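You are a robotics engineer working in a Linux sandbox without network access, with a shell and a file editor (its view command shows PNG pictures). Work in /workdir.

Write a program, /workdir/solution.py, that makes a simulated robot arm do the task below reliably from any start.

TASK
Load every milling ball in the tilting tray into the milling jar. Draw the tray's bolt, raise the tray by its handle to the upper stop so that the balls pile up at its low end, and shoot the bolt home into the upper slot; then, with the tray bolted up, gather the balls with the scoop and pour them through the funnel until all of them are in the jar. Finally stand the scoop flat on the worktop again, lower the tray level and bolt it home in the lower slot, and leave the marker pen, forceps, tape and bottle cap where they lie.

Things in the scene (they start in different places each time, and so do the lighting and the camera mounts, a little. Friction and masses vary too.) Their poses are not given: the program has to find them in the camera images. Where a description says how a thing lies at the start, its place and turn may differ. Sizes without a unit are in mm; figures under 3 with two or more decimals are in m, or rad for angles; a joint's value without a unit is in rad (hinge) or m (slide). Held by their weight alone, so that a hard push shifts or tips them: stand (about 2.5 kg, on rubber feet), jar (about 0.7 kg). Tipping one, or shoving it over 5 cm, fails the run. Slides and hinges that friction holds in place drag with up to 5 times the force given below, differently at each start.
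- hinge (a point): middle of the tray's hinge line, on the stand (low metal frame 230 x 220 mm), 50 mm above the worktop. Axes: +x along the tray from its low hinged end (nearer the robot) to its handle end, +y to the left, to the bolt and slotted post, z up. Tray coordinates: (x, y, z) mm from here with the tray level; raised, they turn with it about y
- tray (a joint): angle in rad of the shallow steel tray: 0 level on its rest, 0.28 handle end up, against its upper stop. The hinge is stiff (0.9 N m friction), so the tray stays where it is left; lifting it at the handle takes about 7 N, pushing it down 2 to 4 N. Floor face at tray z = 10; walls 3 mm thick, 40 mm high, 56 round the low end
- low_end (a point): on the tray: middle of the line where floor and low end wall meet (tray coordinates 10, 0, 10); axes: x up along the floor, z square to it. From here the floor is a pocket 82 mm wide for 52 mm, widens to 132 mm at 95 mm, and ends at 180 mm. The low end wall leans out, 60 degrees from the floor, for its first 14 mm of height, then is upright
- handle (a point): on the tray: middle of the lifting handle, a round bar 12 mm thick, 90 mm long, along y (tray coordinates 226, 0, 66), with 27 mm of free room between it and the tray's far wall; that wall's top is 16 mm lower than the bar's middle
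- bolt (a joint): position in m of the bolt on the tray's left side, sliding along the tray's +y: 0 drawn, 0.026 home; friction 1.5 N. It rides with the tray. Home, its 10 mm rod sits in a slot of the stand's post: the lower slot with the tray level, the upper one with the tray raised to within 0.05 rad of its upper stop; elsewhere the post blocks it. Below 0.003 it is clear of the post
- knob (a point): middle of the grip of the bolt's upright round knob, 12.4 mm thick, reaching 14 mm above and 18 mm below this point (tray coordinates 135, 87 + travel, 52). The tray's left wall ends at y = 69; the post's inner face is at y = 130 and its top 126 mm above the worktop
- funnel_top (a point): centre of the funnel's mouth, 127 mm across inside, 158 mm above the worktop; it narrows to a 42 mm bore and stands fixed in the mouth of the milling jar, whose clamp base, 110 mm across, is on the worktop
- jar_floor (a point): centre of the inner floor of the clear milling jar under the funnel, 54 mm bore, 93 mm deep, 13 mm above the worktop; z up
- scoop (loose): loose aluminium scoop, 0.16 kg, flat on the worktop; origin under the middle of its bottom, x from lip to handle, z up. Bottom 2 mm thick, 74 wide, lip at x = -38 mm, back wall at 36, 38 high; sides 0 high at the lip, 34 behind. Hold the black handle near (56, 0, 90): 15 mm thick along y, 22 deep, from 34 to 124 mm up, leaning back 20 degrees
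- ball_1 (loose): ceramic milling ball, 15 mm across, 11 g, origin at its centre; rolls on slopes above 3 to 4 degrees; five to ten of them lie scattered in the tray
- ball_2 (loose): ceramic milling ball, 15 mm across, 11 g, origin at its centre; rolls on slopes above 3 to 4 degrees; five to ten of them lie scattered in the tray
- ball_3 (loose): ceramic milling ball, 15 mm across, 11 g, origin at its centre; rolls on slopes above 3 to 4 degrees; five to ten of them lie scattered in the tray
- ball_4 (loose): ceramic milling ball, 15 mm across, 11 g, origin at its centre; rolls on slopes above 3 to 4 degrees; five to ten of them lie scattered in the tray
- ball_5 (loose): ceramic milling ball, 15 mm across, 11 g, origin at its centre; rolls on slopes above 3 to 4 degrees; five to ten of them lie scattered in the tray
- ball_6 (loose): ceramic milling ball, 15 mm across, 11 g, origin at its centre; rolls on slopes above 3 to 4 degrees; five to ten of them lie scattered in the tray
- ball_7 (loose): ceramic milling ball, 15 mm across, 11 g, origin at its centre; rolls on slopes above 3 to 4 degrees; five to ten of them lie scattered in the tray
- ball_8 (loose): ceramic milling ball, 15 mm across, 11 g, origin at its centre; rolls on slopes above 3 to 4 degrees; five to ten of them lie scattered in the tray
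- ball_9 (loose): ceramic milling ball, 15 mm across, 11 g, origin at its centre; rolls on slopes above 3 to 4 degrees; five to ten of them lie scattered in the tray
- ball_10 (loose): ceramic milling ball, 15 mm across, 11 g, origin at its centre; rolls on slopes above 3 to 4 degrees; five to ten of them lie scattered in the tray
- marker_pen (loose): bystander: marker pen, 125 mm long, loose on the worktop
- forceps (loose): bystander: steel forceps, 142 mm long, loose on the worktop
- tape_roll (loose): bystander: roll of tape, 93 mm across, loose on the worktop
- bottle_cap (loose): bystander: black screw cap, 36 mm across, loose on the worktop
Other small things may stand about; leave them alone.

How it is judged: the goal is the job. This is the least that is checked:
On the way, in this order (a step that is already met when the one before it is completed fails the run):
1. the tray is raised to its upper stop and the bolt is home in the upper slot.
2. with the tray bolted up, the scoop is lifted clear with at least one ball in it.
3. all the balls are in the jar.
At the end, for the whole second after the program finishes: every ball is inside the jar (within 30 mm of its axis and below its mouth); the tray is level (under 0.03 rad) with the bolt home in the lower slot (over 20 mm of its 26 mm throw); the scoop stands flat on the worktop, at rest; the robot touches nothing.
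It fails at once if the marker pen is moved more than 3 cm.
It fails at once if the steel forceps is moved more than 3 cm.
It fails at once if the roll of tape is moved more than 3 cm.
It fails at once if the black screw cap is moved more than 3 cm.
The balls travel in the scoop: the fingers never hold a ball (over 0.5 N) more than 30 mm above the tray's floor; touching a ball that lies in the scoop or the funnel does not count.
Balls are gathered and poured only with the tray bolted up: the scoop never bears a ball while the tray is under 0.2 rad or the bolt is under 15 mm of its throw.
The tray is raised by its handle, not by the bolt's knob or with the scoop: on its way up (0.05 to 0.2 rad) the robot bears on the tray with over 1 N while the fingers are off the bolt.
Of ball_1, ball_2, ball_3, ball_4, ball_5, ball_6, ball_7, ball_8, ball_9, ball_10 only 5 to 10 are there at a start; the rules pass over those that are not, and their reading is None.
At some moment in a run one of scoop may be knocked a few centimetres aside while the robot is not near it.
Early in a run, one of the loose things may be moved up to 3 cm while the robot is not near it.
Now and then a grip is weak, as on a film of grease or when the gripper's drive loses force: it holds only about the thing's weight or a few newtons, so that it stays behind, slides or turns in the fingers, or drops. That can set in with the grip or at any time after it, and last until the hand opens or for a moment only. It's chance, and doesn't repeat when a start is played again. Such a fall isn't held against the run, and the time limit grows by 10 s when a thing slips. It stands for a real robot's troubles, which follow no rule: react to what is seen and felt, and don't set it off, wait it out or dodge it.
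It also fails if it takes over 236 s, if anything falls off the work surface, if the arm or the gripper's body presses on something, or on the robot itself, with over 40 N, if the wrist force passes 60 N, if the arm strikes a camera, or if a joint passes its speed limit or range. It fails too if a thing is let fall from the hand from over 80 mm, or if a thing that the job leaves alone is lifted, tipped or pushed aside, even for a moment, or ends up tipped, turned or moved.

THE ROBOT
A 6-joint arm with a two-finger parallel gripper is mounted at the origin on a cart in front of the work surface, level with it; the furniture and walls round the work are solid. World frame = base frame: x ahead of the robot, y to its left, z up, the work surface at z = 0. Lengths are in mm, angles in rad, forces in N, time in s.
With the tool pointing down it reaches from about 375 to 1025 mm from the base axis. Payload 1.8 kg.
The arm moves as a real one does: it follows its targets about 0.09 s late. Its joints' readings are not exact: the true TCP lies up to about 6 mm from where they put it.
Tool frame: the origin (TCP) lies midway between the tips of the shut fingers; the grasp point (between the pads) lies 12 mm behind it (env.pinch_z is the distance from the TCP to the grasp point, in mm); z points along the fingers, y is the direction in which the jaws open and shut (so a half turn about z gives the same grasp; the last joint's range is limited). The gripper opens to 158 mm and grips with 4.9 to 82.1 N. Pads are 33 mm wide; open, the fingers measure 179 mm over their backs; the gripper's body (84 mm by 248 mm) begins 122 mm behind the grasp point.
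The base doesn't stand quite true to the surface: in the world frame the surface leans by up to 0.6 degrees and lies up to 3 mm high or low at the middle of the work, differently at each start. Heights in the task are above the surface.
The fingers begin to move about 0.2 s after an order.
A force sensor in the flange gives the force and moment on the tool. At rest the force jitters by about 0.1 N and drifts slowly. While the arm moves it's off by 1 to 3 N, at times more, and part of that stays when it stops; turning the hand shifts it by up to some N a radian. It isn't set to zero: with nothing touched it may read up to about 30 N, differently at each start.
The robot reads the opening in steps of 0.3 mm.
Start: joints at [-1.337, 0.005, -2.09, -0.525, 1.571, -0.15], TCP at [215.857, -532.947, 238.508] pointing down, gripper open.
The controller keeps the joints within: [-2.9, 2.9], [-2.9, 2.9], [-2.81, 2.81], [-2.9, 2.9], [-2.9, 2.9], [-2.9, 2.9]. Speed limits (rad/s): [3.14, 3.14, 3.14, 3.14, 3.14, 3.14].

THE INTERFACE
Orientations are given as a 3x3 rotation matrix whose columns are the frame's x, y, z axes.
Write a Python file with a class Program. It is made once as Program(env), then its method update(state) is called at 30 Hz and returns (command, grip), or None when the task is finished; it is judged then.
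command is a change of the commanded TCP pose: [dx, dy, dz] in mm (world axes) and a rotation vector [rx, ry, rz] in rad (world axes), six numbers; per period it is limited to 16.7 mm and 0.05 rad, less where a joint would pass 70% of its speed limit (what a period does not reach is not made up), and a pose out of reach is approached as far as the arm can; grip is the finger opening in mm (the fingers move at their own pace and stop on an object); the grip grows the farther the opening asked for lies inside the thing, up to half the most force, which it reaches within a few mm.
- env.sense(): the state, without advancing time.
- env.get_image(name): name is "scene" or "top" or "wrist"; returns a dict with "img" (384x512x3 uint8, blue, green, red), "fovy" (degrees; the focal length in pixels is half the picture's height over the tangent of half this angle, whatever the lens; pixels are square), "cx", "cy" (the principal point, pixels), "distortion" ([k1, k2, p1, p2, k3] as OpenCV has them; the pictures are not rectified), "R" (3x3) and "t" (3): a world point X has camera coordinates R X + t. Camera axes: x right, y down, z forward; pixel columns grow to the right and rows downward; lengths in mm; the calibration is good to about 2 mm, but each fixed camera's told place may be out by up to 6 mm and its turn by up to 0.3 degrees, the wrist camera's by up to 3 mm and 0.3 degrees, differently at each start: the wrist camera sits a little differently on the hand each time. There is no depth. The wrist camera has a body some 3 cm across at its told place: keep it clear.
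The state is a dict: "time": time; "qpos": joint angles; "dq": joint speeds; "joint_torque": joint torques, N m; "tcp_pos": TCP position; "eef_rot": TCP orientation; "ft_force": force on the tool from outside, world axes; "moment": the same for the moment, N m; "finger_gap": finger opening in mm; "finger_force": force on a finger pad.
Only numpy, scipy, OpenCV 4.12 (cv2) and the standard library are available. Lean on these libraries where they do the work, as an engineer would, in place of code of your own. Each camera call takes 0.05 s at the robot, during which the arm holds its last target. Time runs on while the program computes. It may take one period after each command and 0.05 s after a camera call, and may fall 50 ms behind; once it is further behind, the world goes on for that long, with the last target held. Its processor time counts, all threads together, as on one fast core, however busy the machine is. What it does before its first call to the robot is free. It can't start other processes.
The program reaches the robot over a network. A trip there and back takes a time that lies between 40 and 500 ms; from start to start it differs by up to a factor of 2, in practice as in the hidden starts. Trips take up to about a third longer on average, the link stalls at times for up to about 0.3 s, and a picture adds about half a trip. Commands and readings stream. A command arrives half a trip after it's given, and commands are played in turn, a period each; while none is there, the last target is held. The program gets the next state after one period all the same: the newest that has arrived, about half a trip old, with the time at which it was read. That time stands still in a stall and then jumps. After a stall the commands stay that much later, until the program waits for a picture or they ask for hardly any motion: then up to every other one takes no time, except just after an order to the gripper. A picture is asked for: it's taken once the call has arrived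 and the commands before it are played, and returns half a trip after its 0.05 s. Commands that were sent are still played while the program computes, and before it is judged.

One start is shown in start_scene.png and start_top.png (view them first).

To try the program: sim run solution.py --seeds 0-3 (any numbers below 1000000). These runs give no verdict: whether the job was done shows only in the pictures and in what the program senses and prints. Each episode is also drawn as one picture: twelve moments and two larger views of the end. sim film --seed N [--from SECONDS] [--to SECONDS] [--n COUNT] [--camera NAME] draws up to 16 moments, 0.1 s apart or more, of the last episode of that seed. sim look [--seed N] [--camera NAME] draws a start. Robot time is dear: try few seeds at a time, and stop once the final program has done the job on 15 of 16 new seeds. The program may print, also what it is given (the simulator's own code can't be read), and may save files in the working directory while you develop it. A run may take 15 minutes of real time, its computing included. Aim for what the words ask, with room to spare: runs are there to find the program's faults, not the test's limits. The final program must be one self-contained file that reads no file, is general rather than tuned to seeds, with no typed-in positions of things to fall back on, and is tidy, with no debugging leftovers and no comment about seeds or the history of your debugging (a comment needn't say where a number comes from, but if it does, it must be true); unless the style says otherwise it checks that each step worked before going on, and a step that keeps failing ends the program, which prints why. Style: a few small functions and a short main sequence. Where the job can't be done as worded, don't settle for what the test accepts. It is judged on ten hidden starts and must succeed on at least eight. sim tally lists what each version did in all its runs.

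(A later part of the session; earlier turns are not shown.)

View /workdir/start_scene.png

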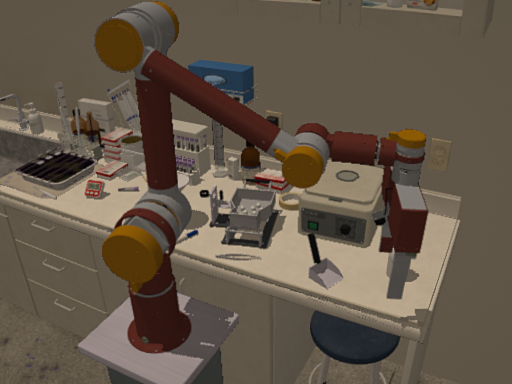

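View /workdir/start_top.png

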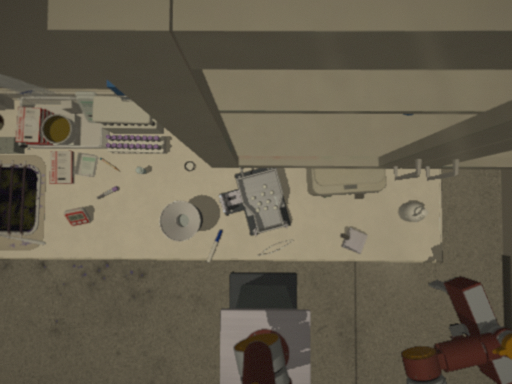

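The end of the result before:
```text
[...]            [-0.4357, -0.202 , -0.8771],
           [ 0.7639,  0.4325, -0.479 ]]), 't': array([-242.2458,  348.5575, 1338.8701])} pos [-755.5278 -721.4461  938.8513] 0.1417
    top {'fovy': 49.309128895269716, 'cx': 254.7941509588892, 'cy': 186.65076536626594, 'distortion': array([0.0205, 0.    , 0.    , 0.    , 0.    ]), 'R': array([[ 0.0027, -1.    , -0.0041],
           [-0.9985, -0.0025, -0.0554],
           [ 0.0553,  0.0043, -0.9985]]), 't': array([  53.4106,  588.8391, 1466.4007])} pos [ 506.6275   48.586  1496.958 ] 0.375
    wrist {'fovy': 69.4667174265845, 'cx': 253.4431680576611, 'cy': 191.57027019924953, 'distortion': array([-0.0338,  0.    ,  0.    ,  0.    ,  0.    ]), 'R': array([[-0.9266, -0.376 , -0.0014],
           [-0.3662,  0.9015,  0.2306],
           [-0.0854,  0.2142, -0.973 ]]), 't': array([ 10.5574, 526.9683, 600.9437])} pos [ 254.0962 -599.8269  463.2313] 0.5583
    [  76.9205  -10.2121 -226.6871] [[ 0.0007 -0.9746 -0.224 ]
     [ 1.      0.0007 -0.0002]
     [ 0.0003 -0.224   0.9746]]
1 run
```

```bash
cd /workdir; python3 -c "
import cv2,pickle,numpy as np
o=pickle.load(open('dev/p0.pkl','rb'))
cv2.imwrite('a.png',cv2.resize(o['scene']['img'],None,fx=3,fy=3,interpolation=cv2.INTER_CUBIC))
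cv2.imwrite('b.png',cv2.resize(o['top']['img'],None,fx=3,fy=3,interpolation=cv2.INTER_CUBIC))"
```

View /workdir/a.png

View /workdir/b.png

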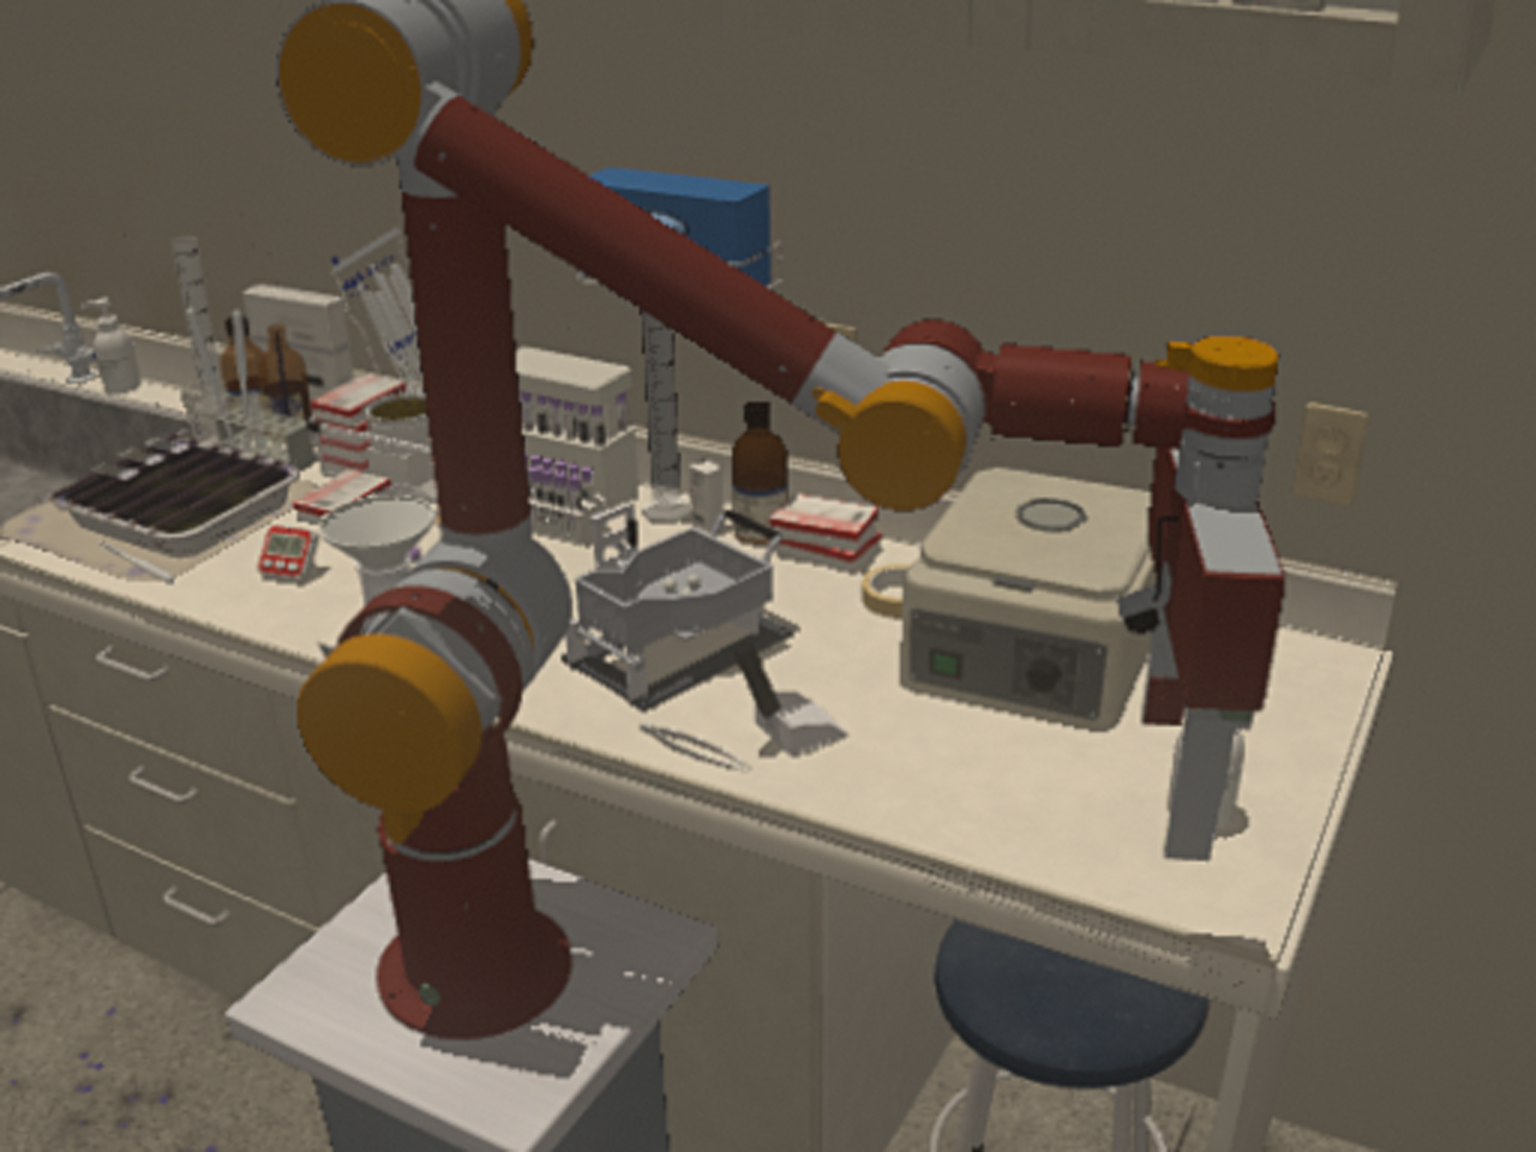

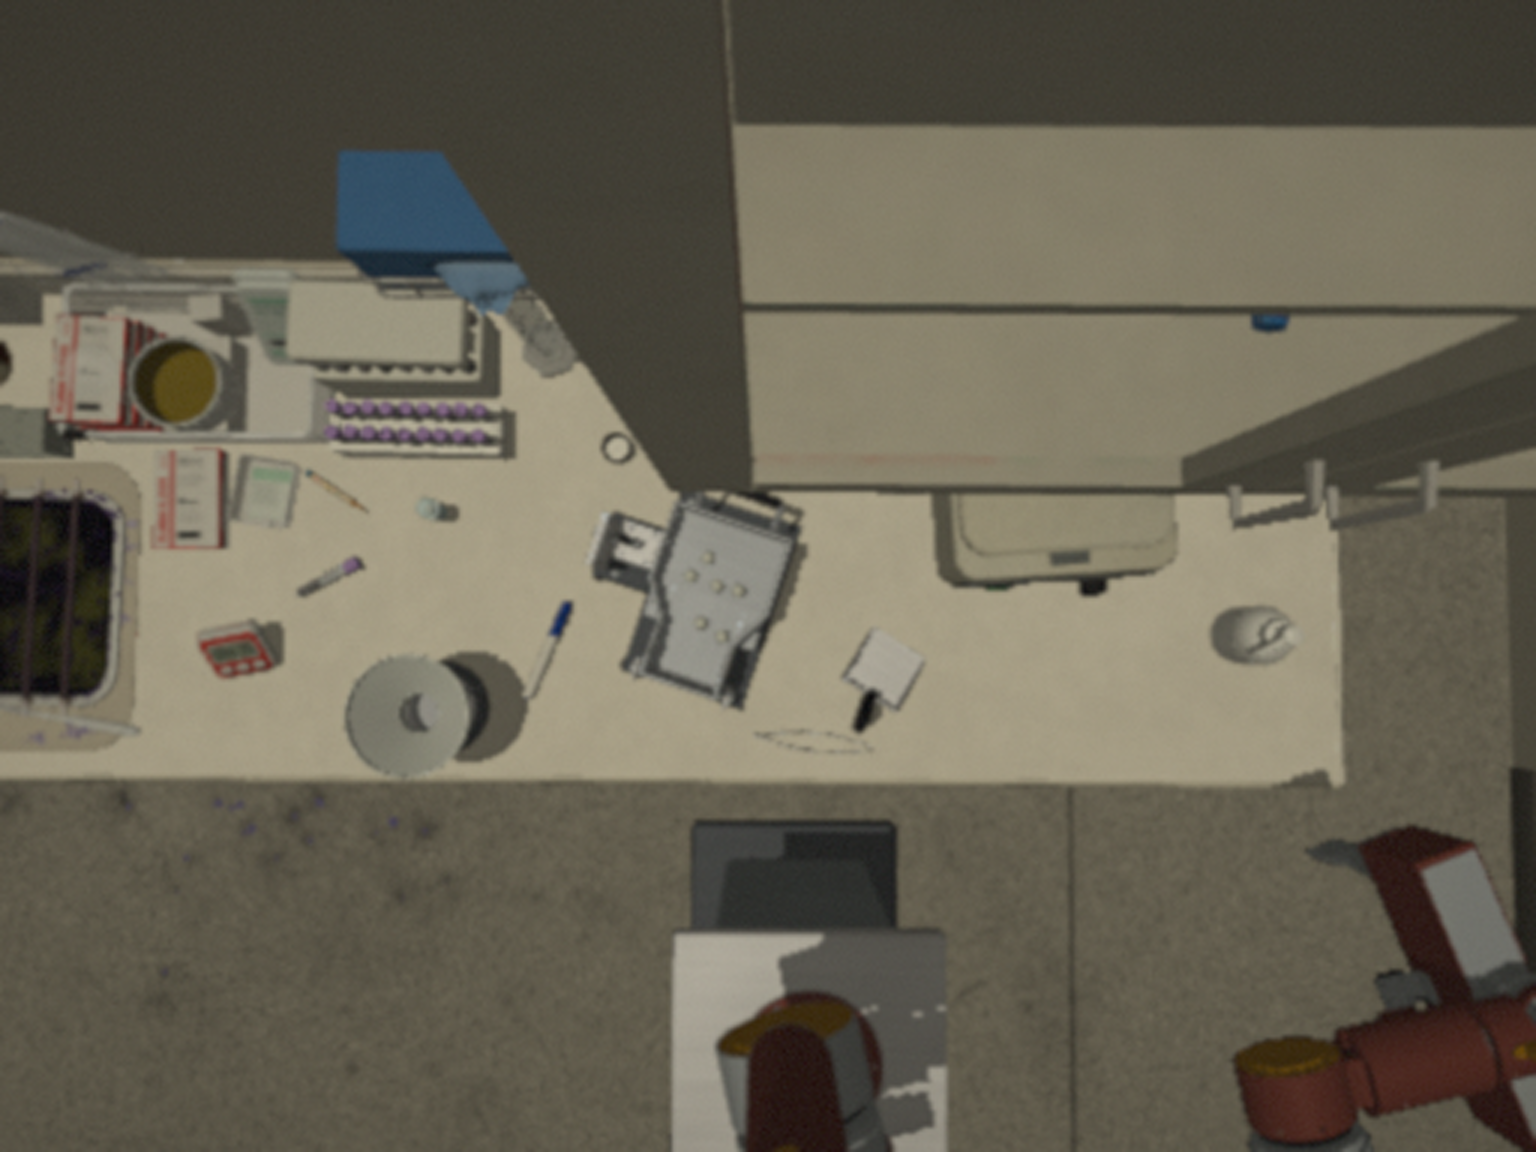

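```bash
cd /workdir; cat > dev/tri.py <<'E'
import cv2,pickle,numpy as np
np.set_printoptions(precision=1,suppress=True)
o=pickle.load(open('dev/p0.pkl','rb'))
def ray(c,u,v):
    f=192/np.tan(np.radians(c['fovy'])/2);K=np.array([[f,0,c['cx']],[0,f,c['cy']],[0,0,1]])
    p=cv2.undistortPoints(np.array([[[u/3-.33,v/3-.33]]]),K,c['distortion'])[0,0]
    return -c['R'].T@c['t'],c['R'].T@np.r_[p,1]
a,d1=ray(o['top'],700,488);_,d2=ray(o['top'],1500,492);n=np.cross(d1,d2)
for uv in[(1000,46),(1030,50),(1400,85),(760,28),(1460,88)]:
    b,d=ray(o['scene'],*uv);print(uv,b+d*((a-b)@n)/(d@n))
def tri(s,t):
    a,d=ray(o['scene'],*s);b,e=ray(o['top'],*t);k=np.linalg.lstsq(np.c_[d,-e],b-a,rcond=None)[0];return a+k[0]*d,b+k[1]*e
print('wristtop',[(b+d*(215-b[0])/d[0]) for b,d in [ray(o['scene'],1235,348)]])
print('centrifuge',tri((925,555),(960,545)),tri((1120,590),(1170,545)))
print('glovebox',tri((600,172),(340,250)))
print('soap',tri((1200,700),(1270,635)))
print('rack',tri((630,372),(465,360)))
for uv in[(700,780),(400,712),(690,680),(885,670),(617,447),(1255,635),(545,350)]:
    b,d=ray(o['top'],*uv);print(uv,b-d*b[2]/d[2])
for uv in[(760,535),(665,510),(825,545)]:
    b,d=ray(o['scene'],*uv);print(uv,b-d*b[2]/d[2])
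E
python3 dev/tri.py
```

```text
(1000, 46) [ 596.7 -232.8  695.6]
(1030, 50) [ 596.8 -261.2  693.9]
(1400, 85) [ 595.9 -582.7  692. ]
(760, 28) [597.2  11.8 698.7]
(1460, 88) [ 595.4 -630.7  694.9]
wristtop [array([ 215. , -539.6,  583. ])]
centrifuge (array([ 604.3, -164.9,  159.2]), array([ 598.5, -153.7,  157.1])) (array([ 600.9, -379.9,  168.7]), array([ 598.3, -374.1,  166.7]))
glovebox (array([838.5, 376.6, 468.7]), array([820. , 405.3, 473. ]))
soap (array([ 502.8, -491.8,  125.4]), array([ 503.5, -493.4,  126. ]))
rack (array([803.1, 329.4, 220.1]), array([782.6, 362.3, 223.7]))
(700, 780) [329.9 131.6   0. ]
(400, 712) [409.1 487.8   0. ]
(690, 680) [447.7 144.2   0. ]
(885, 670) [460.2 -87.5   0. ]
(617, 447) [726.2 233.5   0. ]
(1255, 635) [ 503.1 -525.5    0. ]
(545, 350) [843.6 321.3   0. ]
(760, 535) [842.6 168.5   0. ]
(665, 510) [854.3 323.1   0. ]
(825, 545) [852.9  77.7   0. ]
```

```bash
cd /workdir; cat > dev/base.py <<'E'
import numpy as np,pickle,cv2,time
from scipy.spatial.transform import Rotation as Rot
np.set_printoptions(precision=3,suppress=True)
def down(yaw,tilt=0):
    return Rot.from_euler('z',yaw).as_matrix()@Rot.from_euler('y',tilt).as_matrix()@np.diag([1.,-1,-1])
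class Program:
    def __init__(s,env):
        s.env=env;s.st=env.sense();s.p=np.array(s.st['tcp_pos']);s.R=np.array(s.st['eef_rot']);s.g=158;s.log=[];s.im=[];s.gen=s.main()
    def update(s,st):
        s.st=st;s.log.append((st,s.p.copy(),s.R.copy()))
        try:return next(s.gen)
        except StopIteration:
            pickle.dump((s.log,s.im),open('/workdir/dev/%s.pkl'%s.name,'wb'));return None
    def step(s,p,R):
        c=np.r_[p-s.p,Rot.from_matrix(R@s.R.T).as_rotvec()];s.p=np.array(p,float);s.R=R;return c,s.g
    def move(s,p,R,v=250,w=.9):
        p=np.array(p,float);p0,R0=s.p,s.R;rv=Rot.from_matrix(R@R0.T).as_rotvec()
        n=int(30*max(np.linalg.norm(p-p0)/v,np.linalg.norm(rv)/w,.3)*1.5)
        for i in range(1,n+1):
            k=(1-np.cos(np.pi*i/n))/2;yield s.step(p0+k*(p-p0),Rot.from_rotvec(k*rv).as_matrix()@R0)
    def hold(s,n):
        for i in range(n):yield s.step(s.p,s.R)
    def shot(s,*names):
        yield from s.hold(12)
        for n in names or['wrist']:
            c=s.env.get_image(n);c['st']=s.env.sense();c['name']=n;s.im.append(c)
        print(len(s.im)-1,c['st']['time'],s.p,c['st']['tcp_pos']-s.p,c['st']['qpos'],c['st']['ft_force'])
E
cat dev/base.py - > dev/p1.py <<'E'
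    name='p1'
    def main(s):
        yield from s.shot()
        for p,y in[((400,-330,270),-.6),((470,-100,270),-.2),((500,100,270),0),((430,380,270),.6)]:
            yield from s.move(p,down(y));yield from s.shot()
        yield from s.shot('top','scene')
        a=-.36;h=np.array([450,141,0]);ex=np.array([np.cos(a),np.sin(a),0]);ey=np.array([-ex[1],ex[0],0])
        for x,y,z,yaw,t in[(110,0,230,0,0),(110,0,170,0,0),(110,30,170,1.57,0),(135,90,170,1.57,0),(110,30,170,0,0),(110,30,170,-1.57,0),(60,0,200,0,.35),(60,0,200,0,-.35)]:
            yield from s.move(h+x*ex+y*ey+[0,0,z],down(a+yaw,t));yield from s.shot()
        yield from s.move((460,-87,200),down(0));yield from s.shot()
        yield from s.move((460,-87,160),down(1.2));yield from s.shot()
        yield from s.move((460,-87,160),down(2.4));yield from s.shot()
        for g in(80,40,15,0):
            s.g=g;yield from s.hold(30);yield from s.shot()
E
time sim run dev/p1.py --seeds 0
```

```text
seed 0: ran (43.88 s)
  peaks (forces smoothed over 0.04 s; joint_speed as a share of its limit): {'wrist_N': 3.63, 'joint_speed': 0.44}
  printed:
    0 0.5583 [ 215.407 -530.848  237.06 ] [ 0.01  -0.101  0.117] [-1.336  0.005 -2.09  -0.518  1.571 -0.151] [  3.835   7.763 -13.644]
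    1 2.7917 [ 400. -330.  270.] [ 0.492 -2.036  2.302] [-0.859 -0.168 -2.161 -0.432  1.571 -0.259] [ -0.833   7.816 -14.342]
    2 4.85 [ 470. -100.  270.] [-0.399 -1.297  0.533] [-0.393 -0.265 -2.237 -0.405  1.572 -0.194] [ -3.746   5.424 -13.974]
    3 6.6583 [500. 100. 270.] [ 0.324 -2.094  1.352] [ 0.024 -0.191 -2.181 -0.426  1.569  0.024] [ -4.748   4.648 -13.771]
    4 8.9583 [430. 380. 270.] [ 0.35  -2.25   1.228] [ 0.57  -0.041 -2.052 -0.446  1.57  -0.03 ] [ -5.682  -0.86  -13.892]
    6 9.7333 [430. 380. 270.] [ 0.595 -1.874  1.739] [ 0.57  -0.041 -2.051 -0.447  1.57  -0.03 ] [ -6.023  -0.938 -14.107]
    7 12.2 [552.949 102.25  230.   ] [ 0.454 -2.031  1.647] [ 0.027 -0.016 -2.134 -0.553  1.567  0.387] [ -2.175   6.875 -14.056]
    8 13.2167 [552.949 102.25  170.   ] [ 1.295 -2.13   1.176] [ 0.027  0.082 -2.209 -0.727  1.567  0.387] [ -2.59    6.541 -13.924]
    9 16.4 [563.517 130.327 170.   ] [ 0.398 -2.076  1.425] [ 0.071  0.113 -2.172 -0.718  1.576 -1.139] [ -4.946  -5.852 -13.774]
    10 17.4667 [608.051 177.674 170.   ] [ 0.267 -1.438  0.391] [ 0.142  0.224 -2.037 -0.693  1.577 -1.069] [ -4.524  -6.385 -13.907]
    11 20.6667 [563.517 130.327 170.   ] [ 0.434 -2.115  1.636] [ 0.076  0.113 -2.173 -0.72   1.567  0.436] [ -1.972   7.071 -14.152]
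    12 23.8917 [563.517 130.327 170.   ] [ 0.647 -3.118  1.599] [ 0.076  0.115 -2.164 -0.705  1.564  2.007] [  9.649   4.843 -14.4  ]
    13 27.3083 [506.154 119.864 200.   ] [ 0.468 -2.187  1.446] [-0.008  0.09  -1.977 -0.172  1.687  0.334] [ -2.016   6.759 -11.789]
    14 29.0833 [506.154 119.864 200.   ] [ 0.814 -2.086  1.864] [ 0.166 -0.066 -2.525 -1.2    1.394  0.498] [ -1.813   6.306 -15.92 ]
    15 30.925 [460. -87. 200.] [ 0.239 -1.403  1.107] [-0.376 -0.197 -2.377 -0.616  1.573 -0.377] [ -4.814   4.639 -13.218]
    16 33.5417 [460. -87. 160.] [ 0.532 -2.254  1.574] [-0.381 -0.113 -2.427 -0.744  1.577 -1.581] [ -4.423  -4.985 -13.812]
    17 36.1417 [460. -87. 160.] [ 0.261 -2.981  1.357] [-0.381 -0.111 -2.422 -0.735  1.575 -2.778] [  4.96   -8.435 -13.664]
    18 37.7333 [460. -87. 160.] [ 0.455 -2.02   1.441] [-0.378 -0.111 -2.421 -0.734  1.574 -2.778] [  4.661  -8.537 -13.555]
    19 39.35 [460. -87. 160.] [ 0.456 -2.02   1.442] [-0.378 -0.111 -2.421 -0.734  1.574 -2.778] [  4.91   -8.776 -13.595]
    20 40.95 [460. -87. 160.] [ 0.456 -2.02   1.441] [-0.378 -0.111 -2.421 -0.734  1.574 -2.778] [  4.62   -8.651 -13.701]
    21 42.5333 [460. -87. 160.] [ 0.456 -2.019  1.441] [-0.378 -0.111 -2.421 -0.734  1.574 -2.778] [  4.846  -8.45  -13.724]
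seed 0 drawn, picture: /workdir/pics/film_2_0.png
1 run

real	1m20.491s
user	0m0.022s
sys	0m0.015s
```

```bash
cd /workdir; cat > dev/mont.py <<'E'
import cv2,pickle,numpy as np,sys
log,im=pickle.load(open(f'dev/{sys.argv[1]}.pkl','rb'))
def mont(ids,n,s=1.5,w=2):
    L=[cv2.resize(im[i]['img'],None,fx=s,fy=s,interpolation=cv2.INTER_CUBIC) for i in ids]
    while len(L)%w:L.append(L[0]*0)
    cv2.imwrite(n,np.vstack([np.hstack(L[i:i+w]) for i in range(0,len(L),w)]))
mont(eval(sys.argv[2]),sys.argv[3],*map(eval,sys.argv[4:]))
E
python3 dev/mont.py p1 1,2,3,4 a.png; python3 dev/mont.py p1 8,9,10,12 b.png 2;python3 dev/mont.py p1 13,14,15,16,17,18,19,20,21 c.png 1.25 3
```

View /workdir/a.png

View /workdir/b.png

View /workdir/c.png

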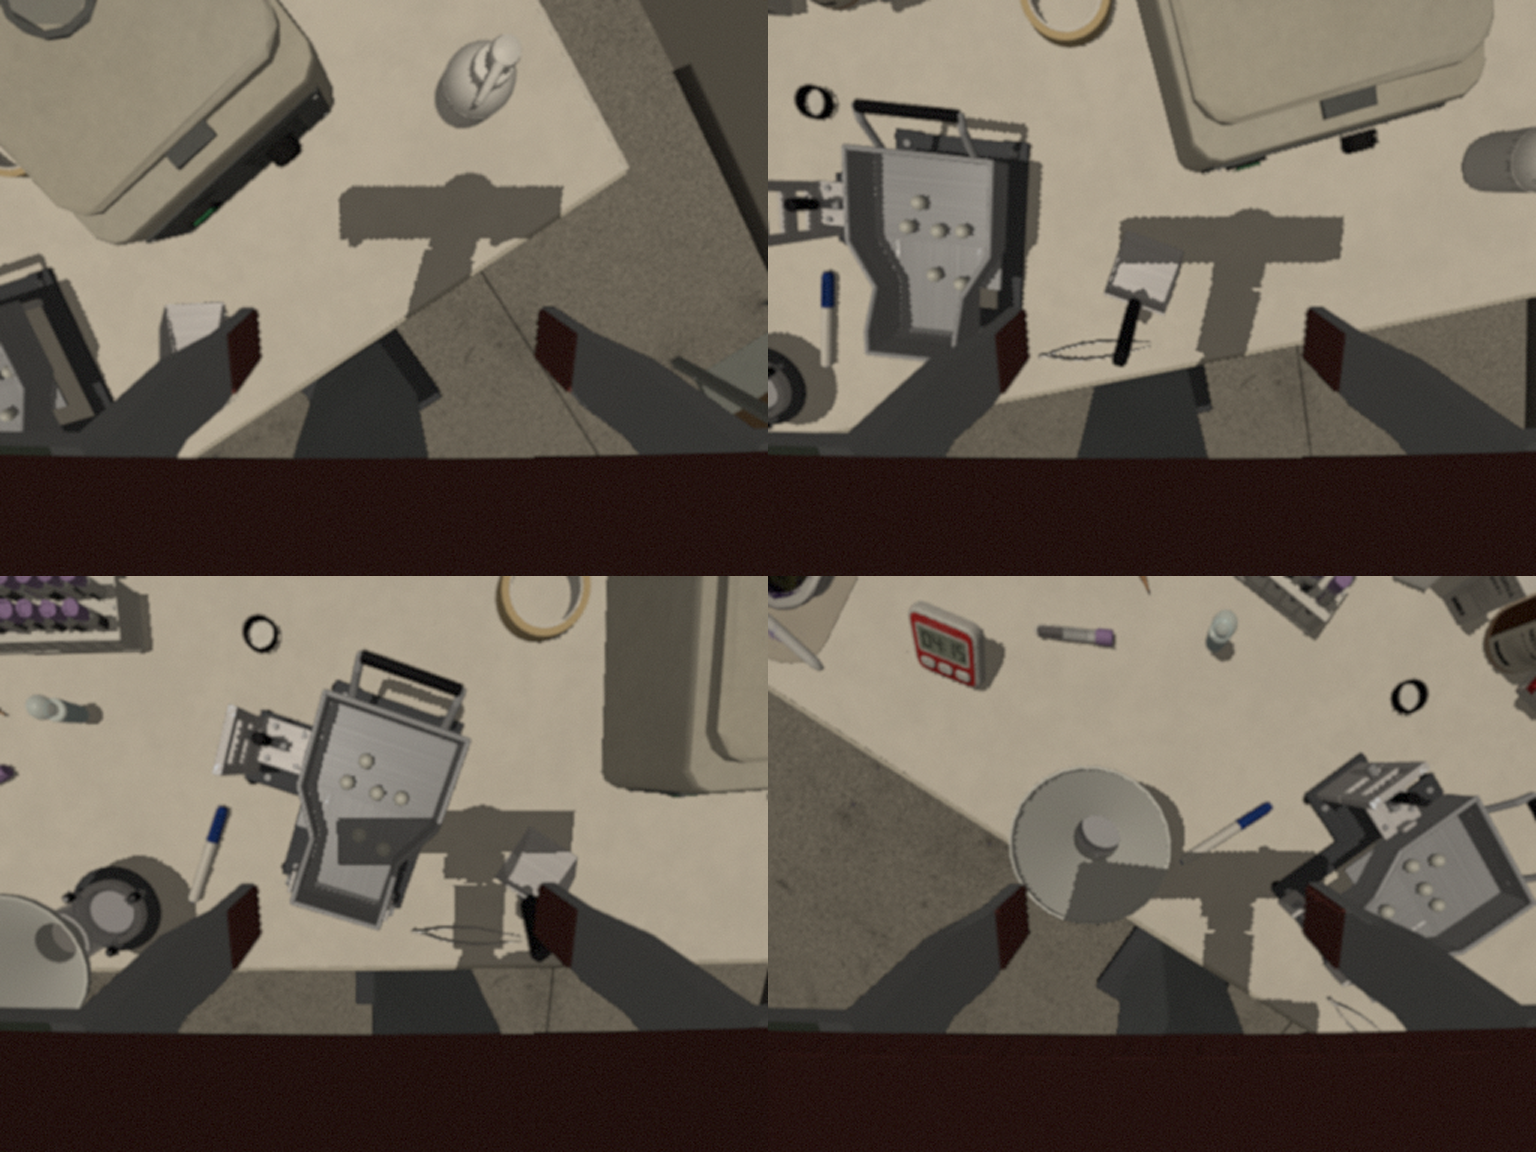

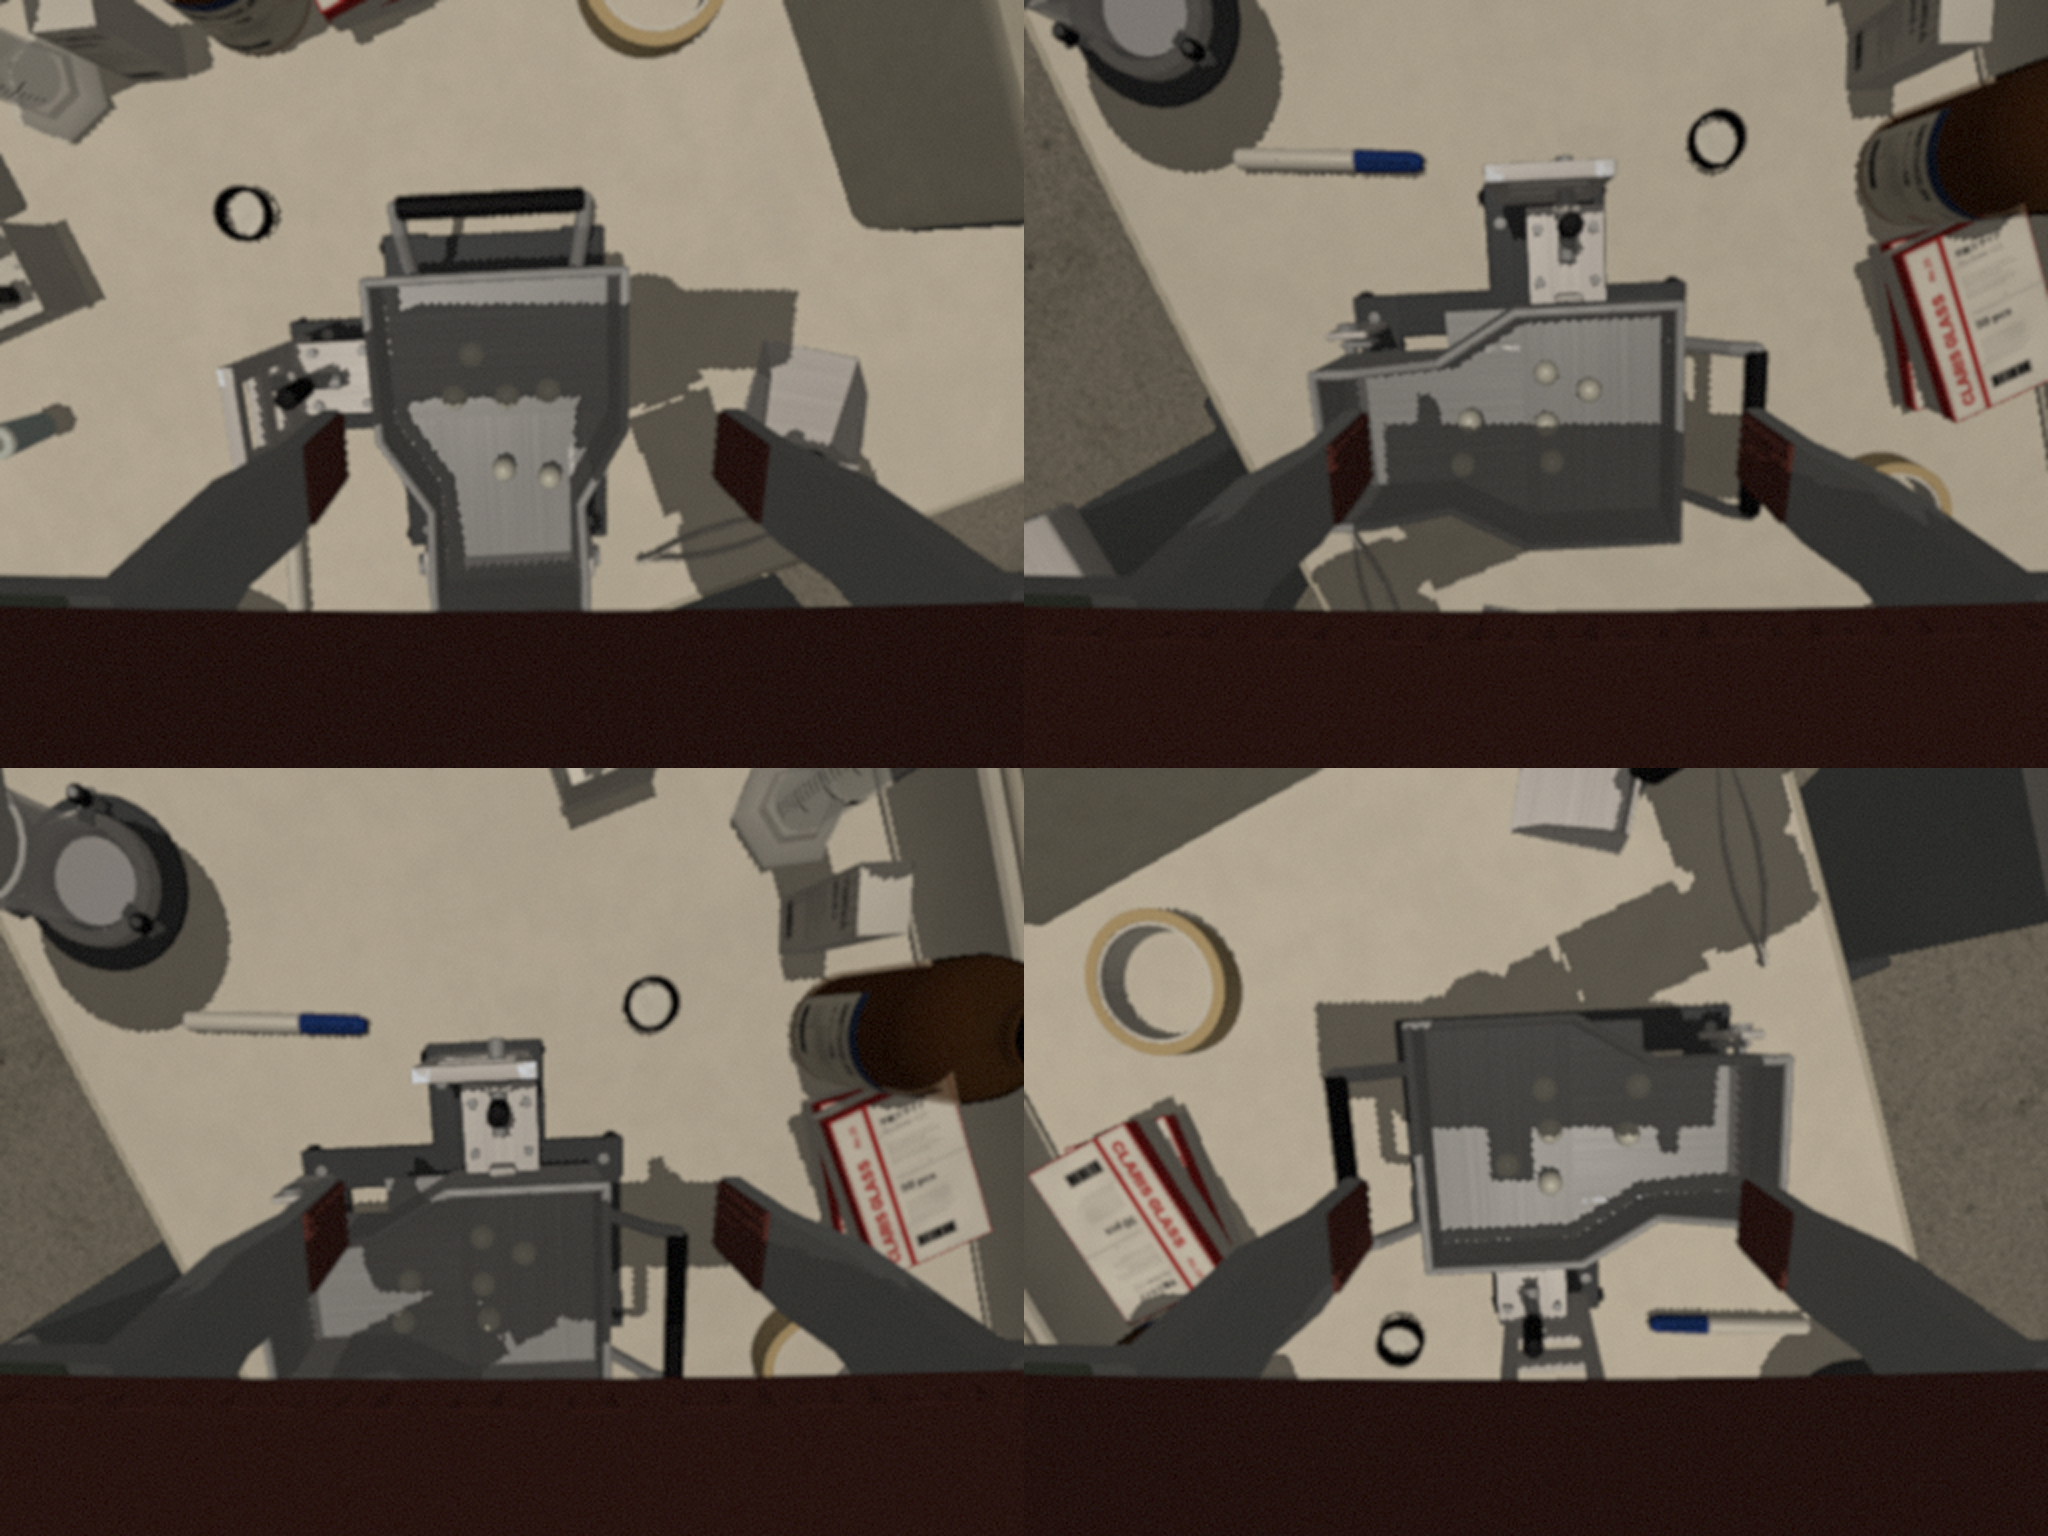

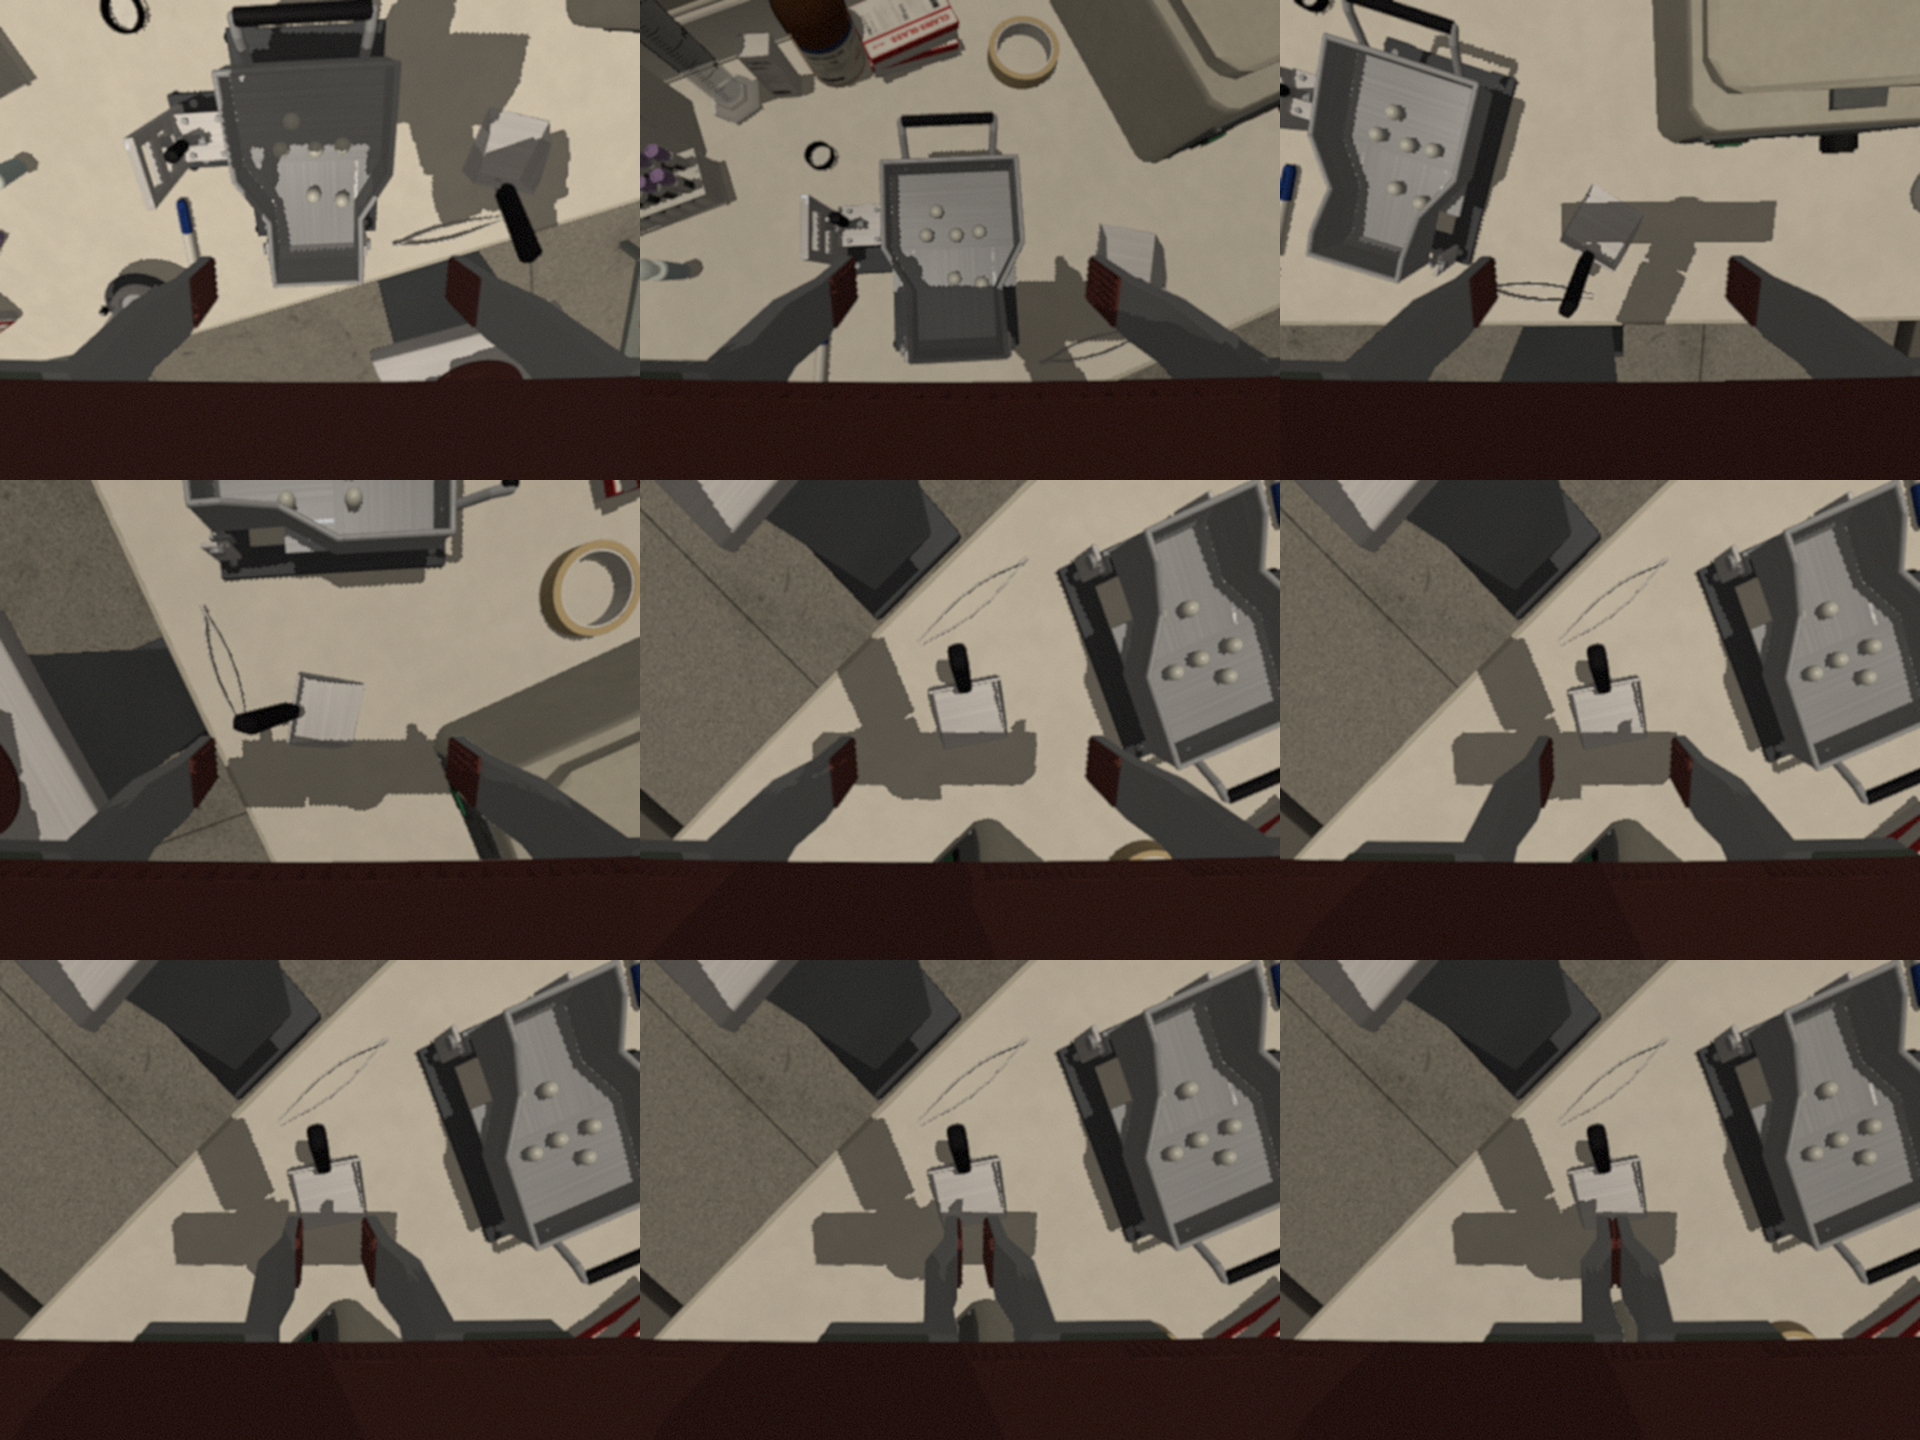

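```bash
cd /workdir; cat > dev/kin.py <<'E'
import pickle,numpy as np
from scipy.optimize import least_squares
from scipy.spatial.transform import Rotation as Rot
np.set_printoptions(precision=3,suppress=True,linewidth=160)
log,im=pickle.load(open('dev/p1.pkl','rb'))
q=np.array([l[0]['qpos'] for l in log]);P=np.array([l[0]['tcp_pos'] for l in log]);R=np.array([l[0]['eef_rot'] for l in log])
import itertools
# orientation: Rz(q1) Ry(sum) Rx(q5-pi/2) Rz(-q6) flip
for s2,s3,s4,s5 in itertools.product((1,-1),repeat=4):
    b=s2*q[:,1]+s3*q[:,2]+s4*q[:,3];b0=np.round(b[0]/(np.pi/2))*np.pi/2
    M=Rot.from_euler('ZYX',np.c_[q[:,0],b-b0,s5*(q[:,4]-np.pi/2)])*Rot.from_euler('z',-q[:,5])*Rot.from_euler('x',np.pi)
    e=(M.inv()*Rot.from_matrix(R)).magnitude().max()
    if e<.05:print(s2,s3,s4,s5,b0,e);S=(s2,s3,s4,b-b0)
A=[]
for i in range(len(q)):
    Z=Rot.from_euler('z',q[i,0]).as_matrix();a=q[i,1];b=q[i,1]-q[i,2];c=S[3][i]
    A.append(np.c_[[0,0,1],Z@[np.sin(a),0,np.cos(a)],Z@[np.sin(b),0,np.cos(b)],Z@[0,1,0],Z@[np.cos(c),0,-np.sin(c)],R[i][:,2]])
A=np.vstack(A);x=np.linalg.lstsq(A,P.ravel(),rcond=None)[0];print(x,np.abs(A@x-P.ravel()).max())
import matplotlib;matplotlib.use('Agg');import matplotlib.pyplot as plt
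t=np.array([l[0]['time'] for l in log]);C=np.array([l[1] for l in log]);F=np.array([l[0]['ft_force'] for l in log]);M=np.array([l[0]['moment'] for l in log])
f,a=plt.subplots(5,figsize=(16,14));a[0].plot(t,np.clip(P-C,-6,6));a[1].plot(t,np.einsum('nji,nj->ni',R,F));a[2].plot(t,np.einsum('nji,nj->ni',R,M));a[3].plot(t,[l[0]['finger_gap'] for l in log])
a[4].plot(t,np.clip([Rot.from_matrix(l[0]['eef_rot']@l[2].T).as_rotvec() for l in log],-.02,.02))
plt.tight_layout();plt.savefig('a.png')
E
python3 dev/kin.py
```

```text
1 -1 1 1 1.5707963267948966 5.78934887273869e-16
[304.1  451.74 423.04  86.23 199.95 305.29] 1.8758328224066645e-12
Traceback (most recent call last):
  File "/workdir/dev/kin.py", line 19, in <module>
    import matplotlib;matplotlib.use('Agg');import matplotlib.pyplot as plt
    ^^^^^^^^^^^^^^^^^
ModuleNotFoundError: No module named 'matplotlib'
```

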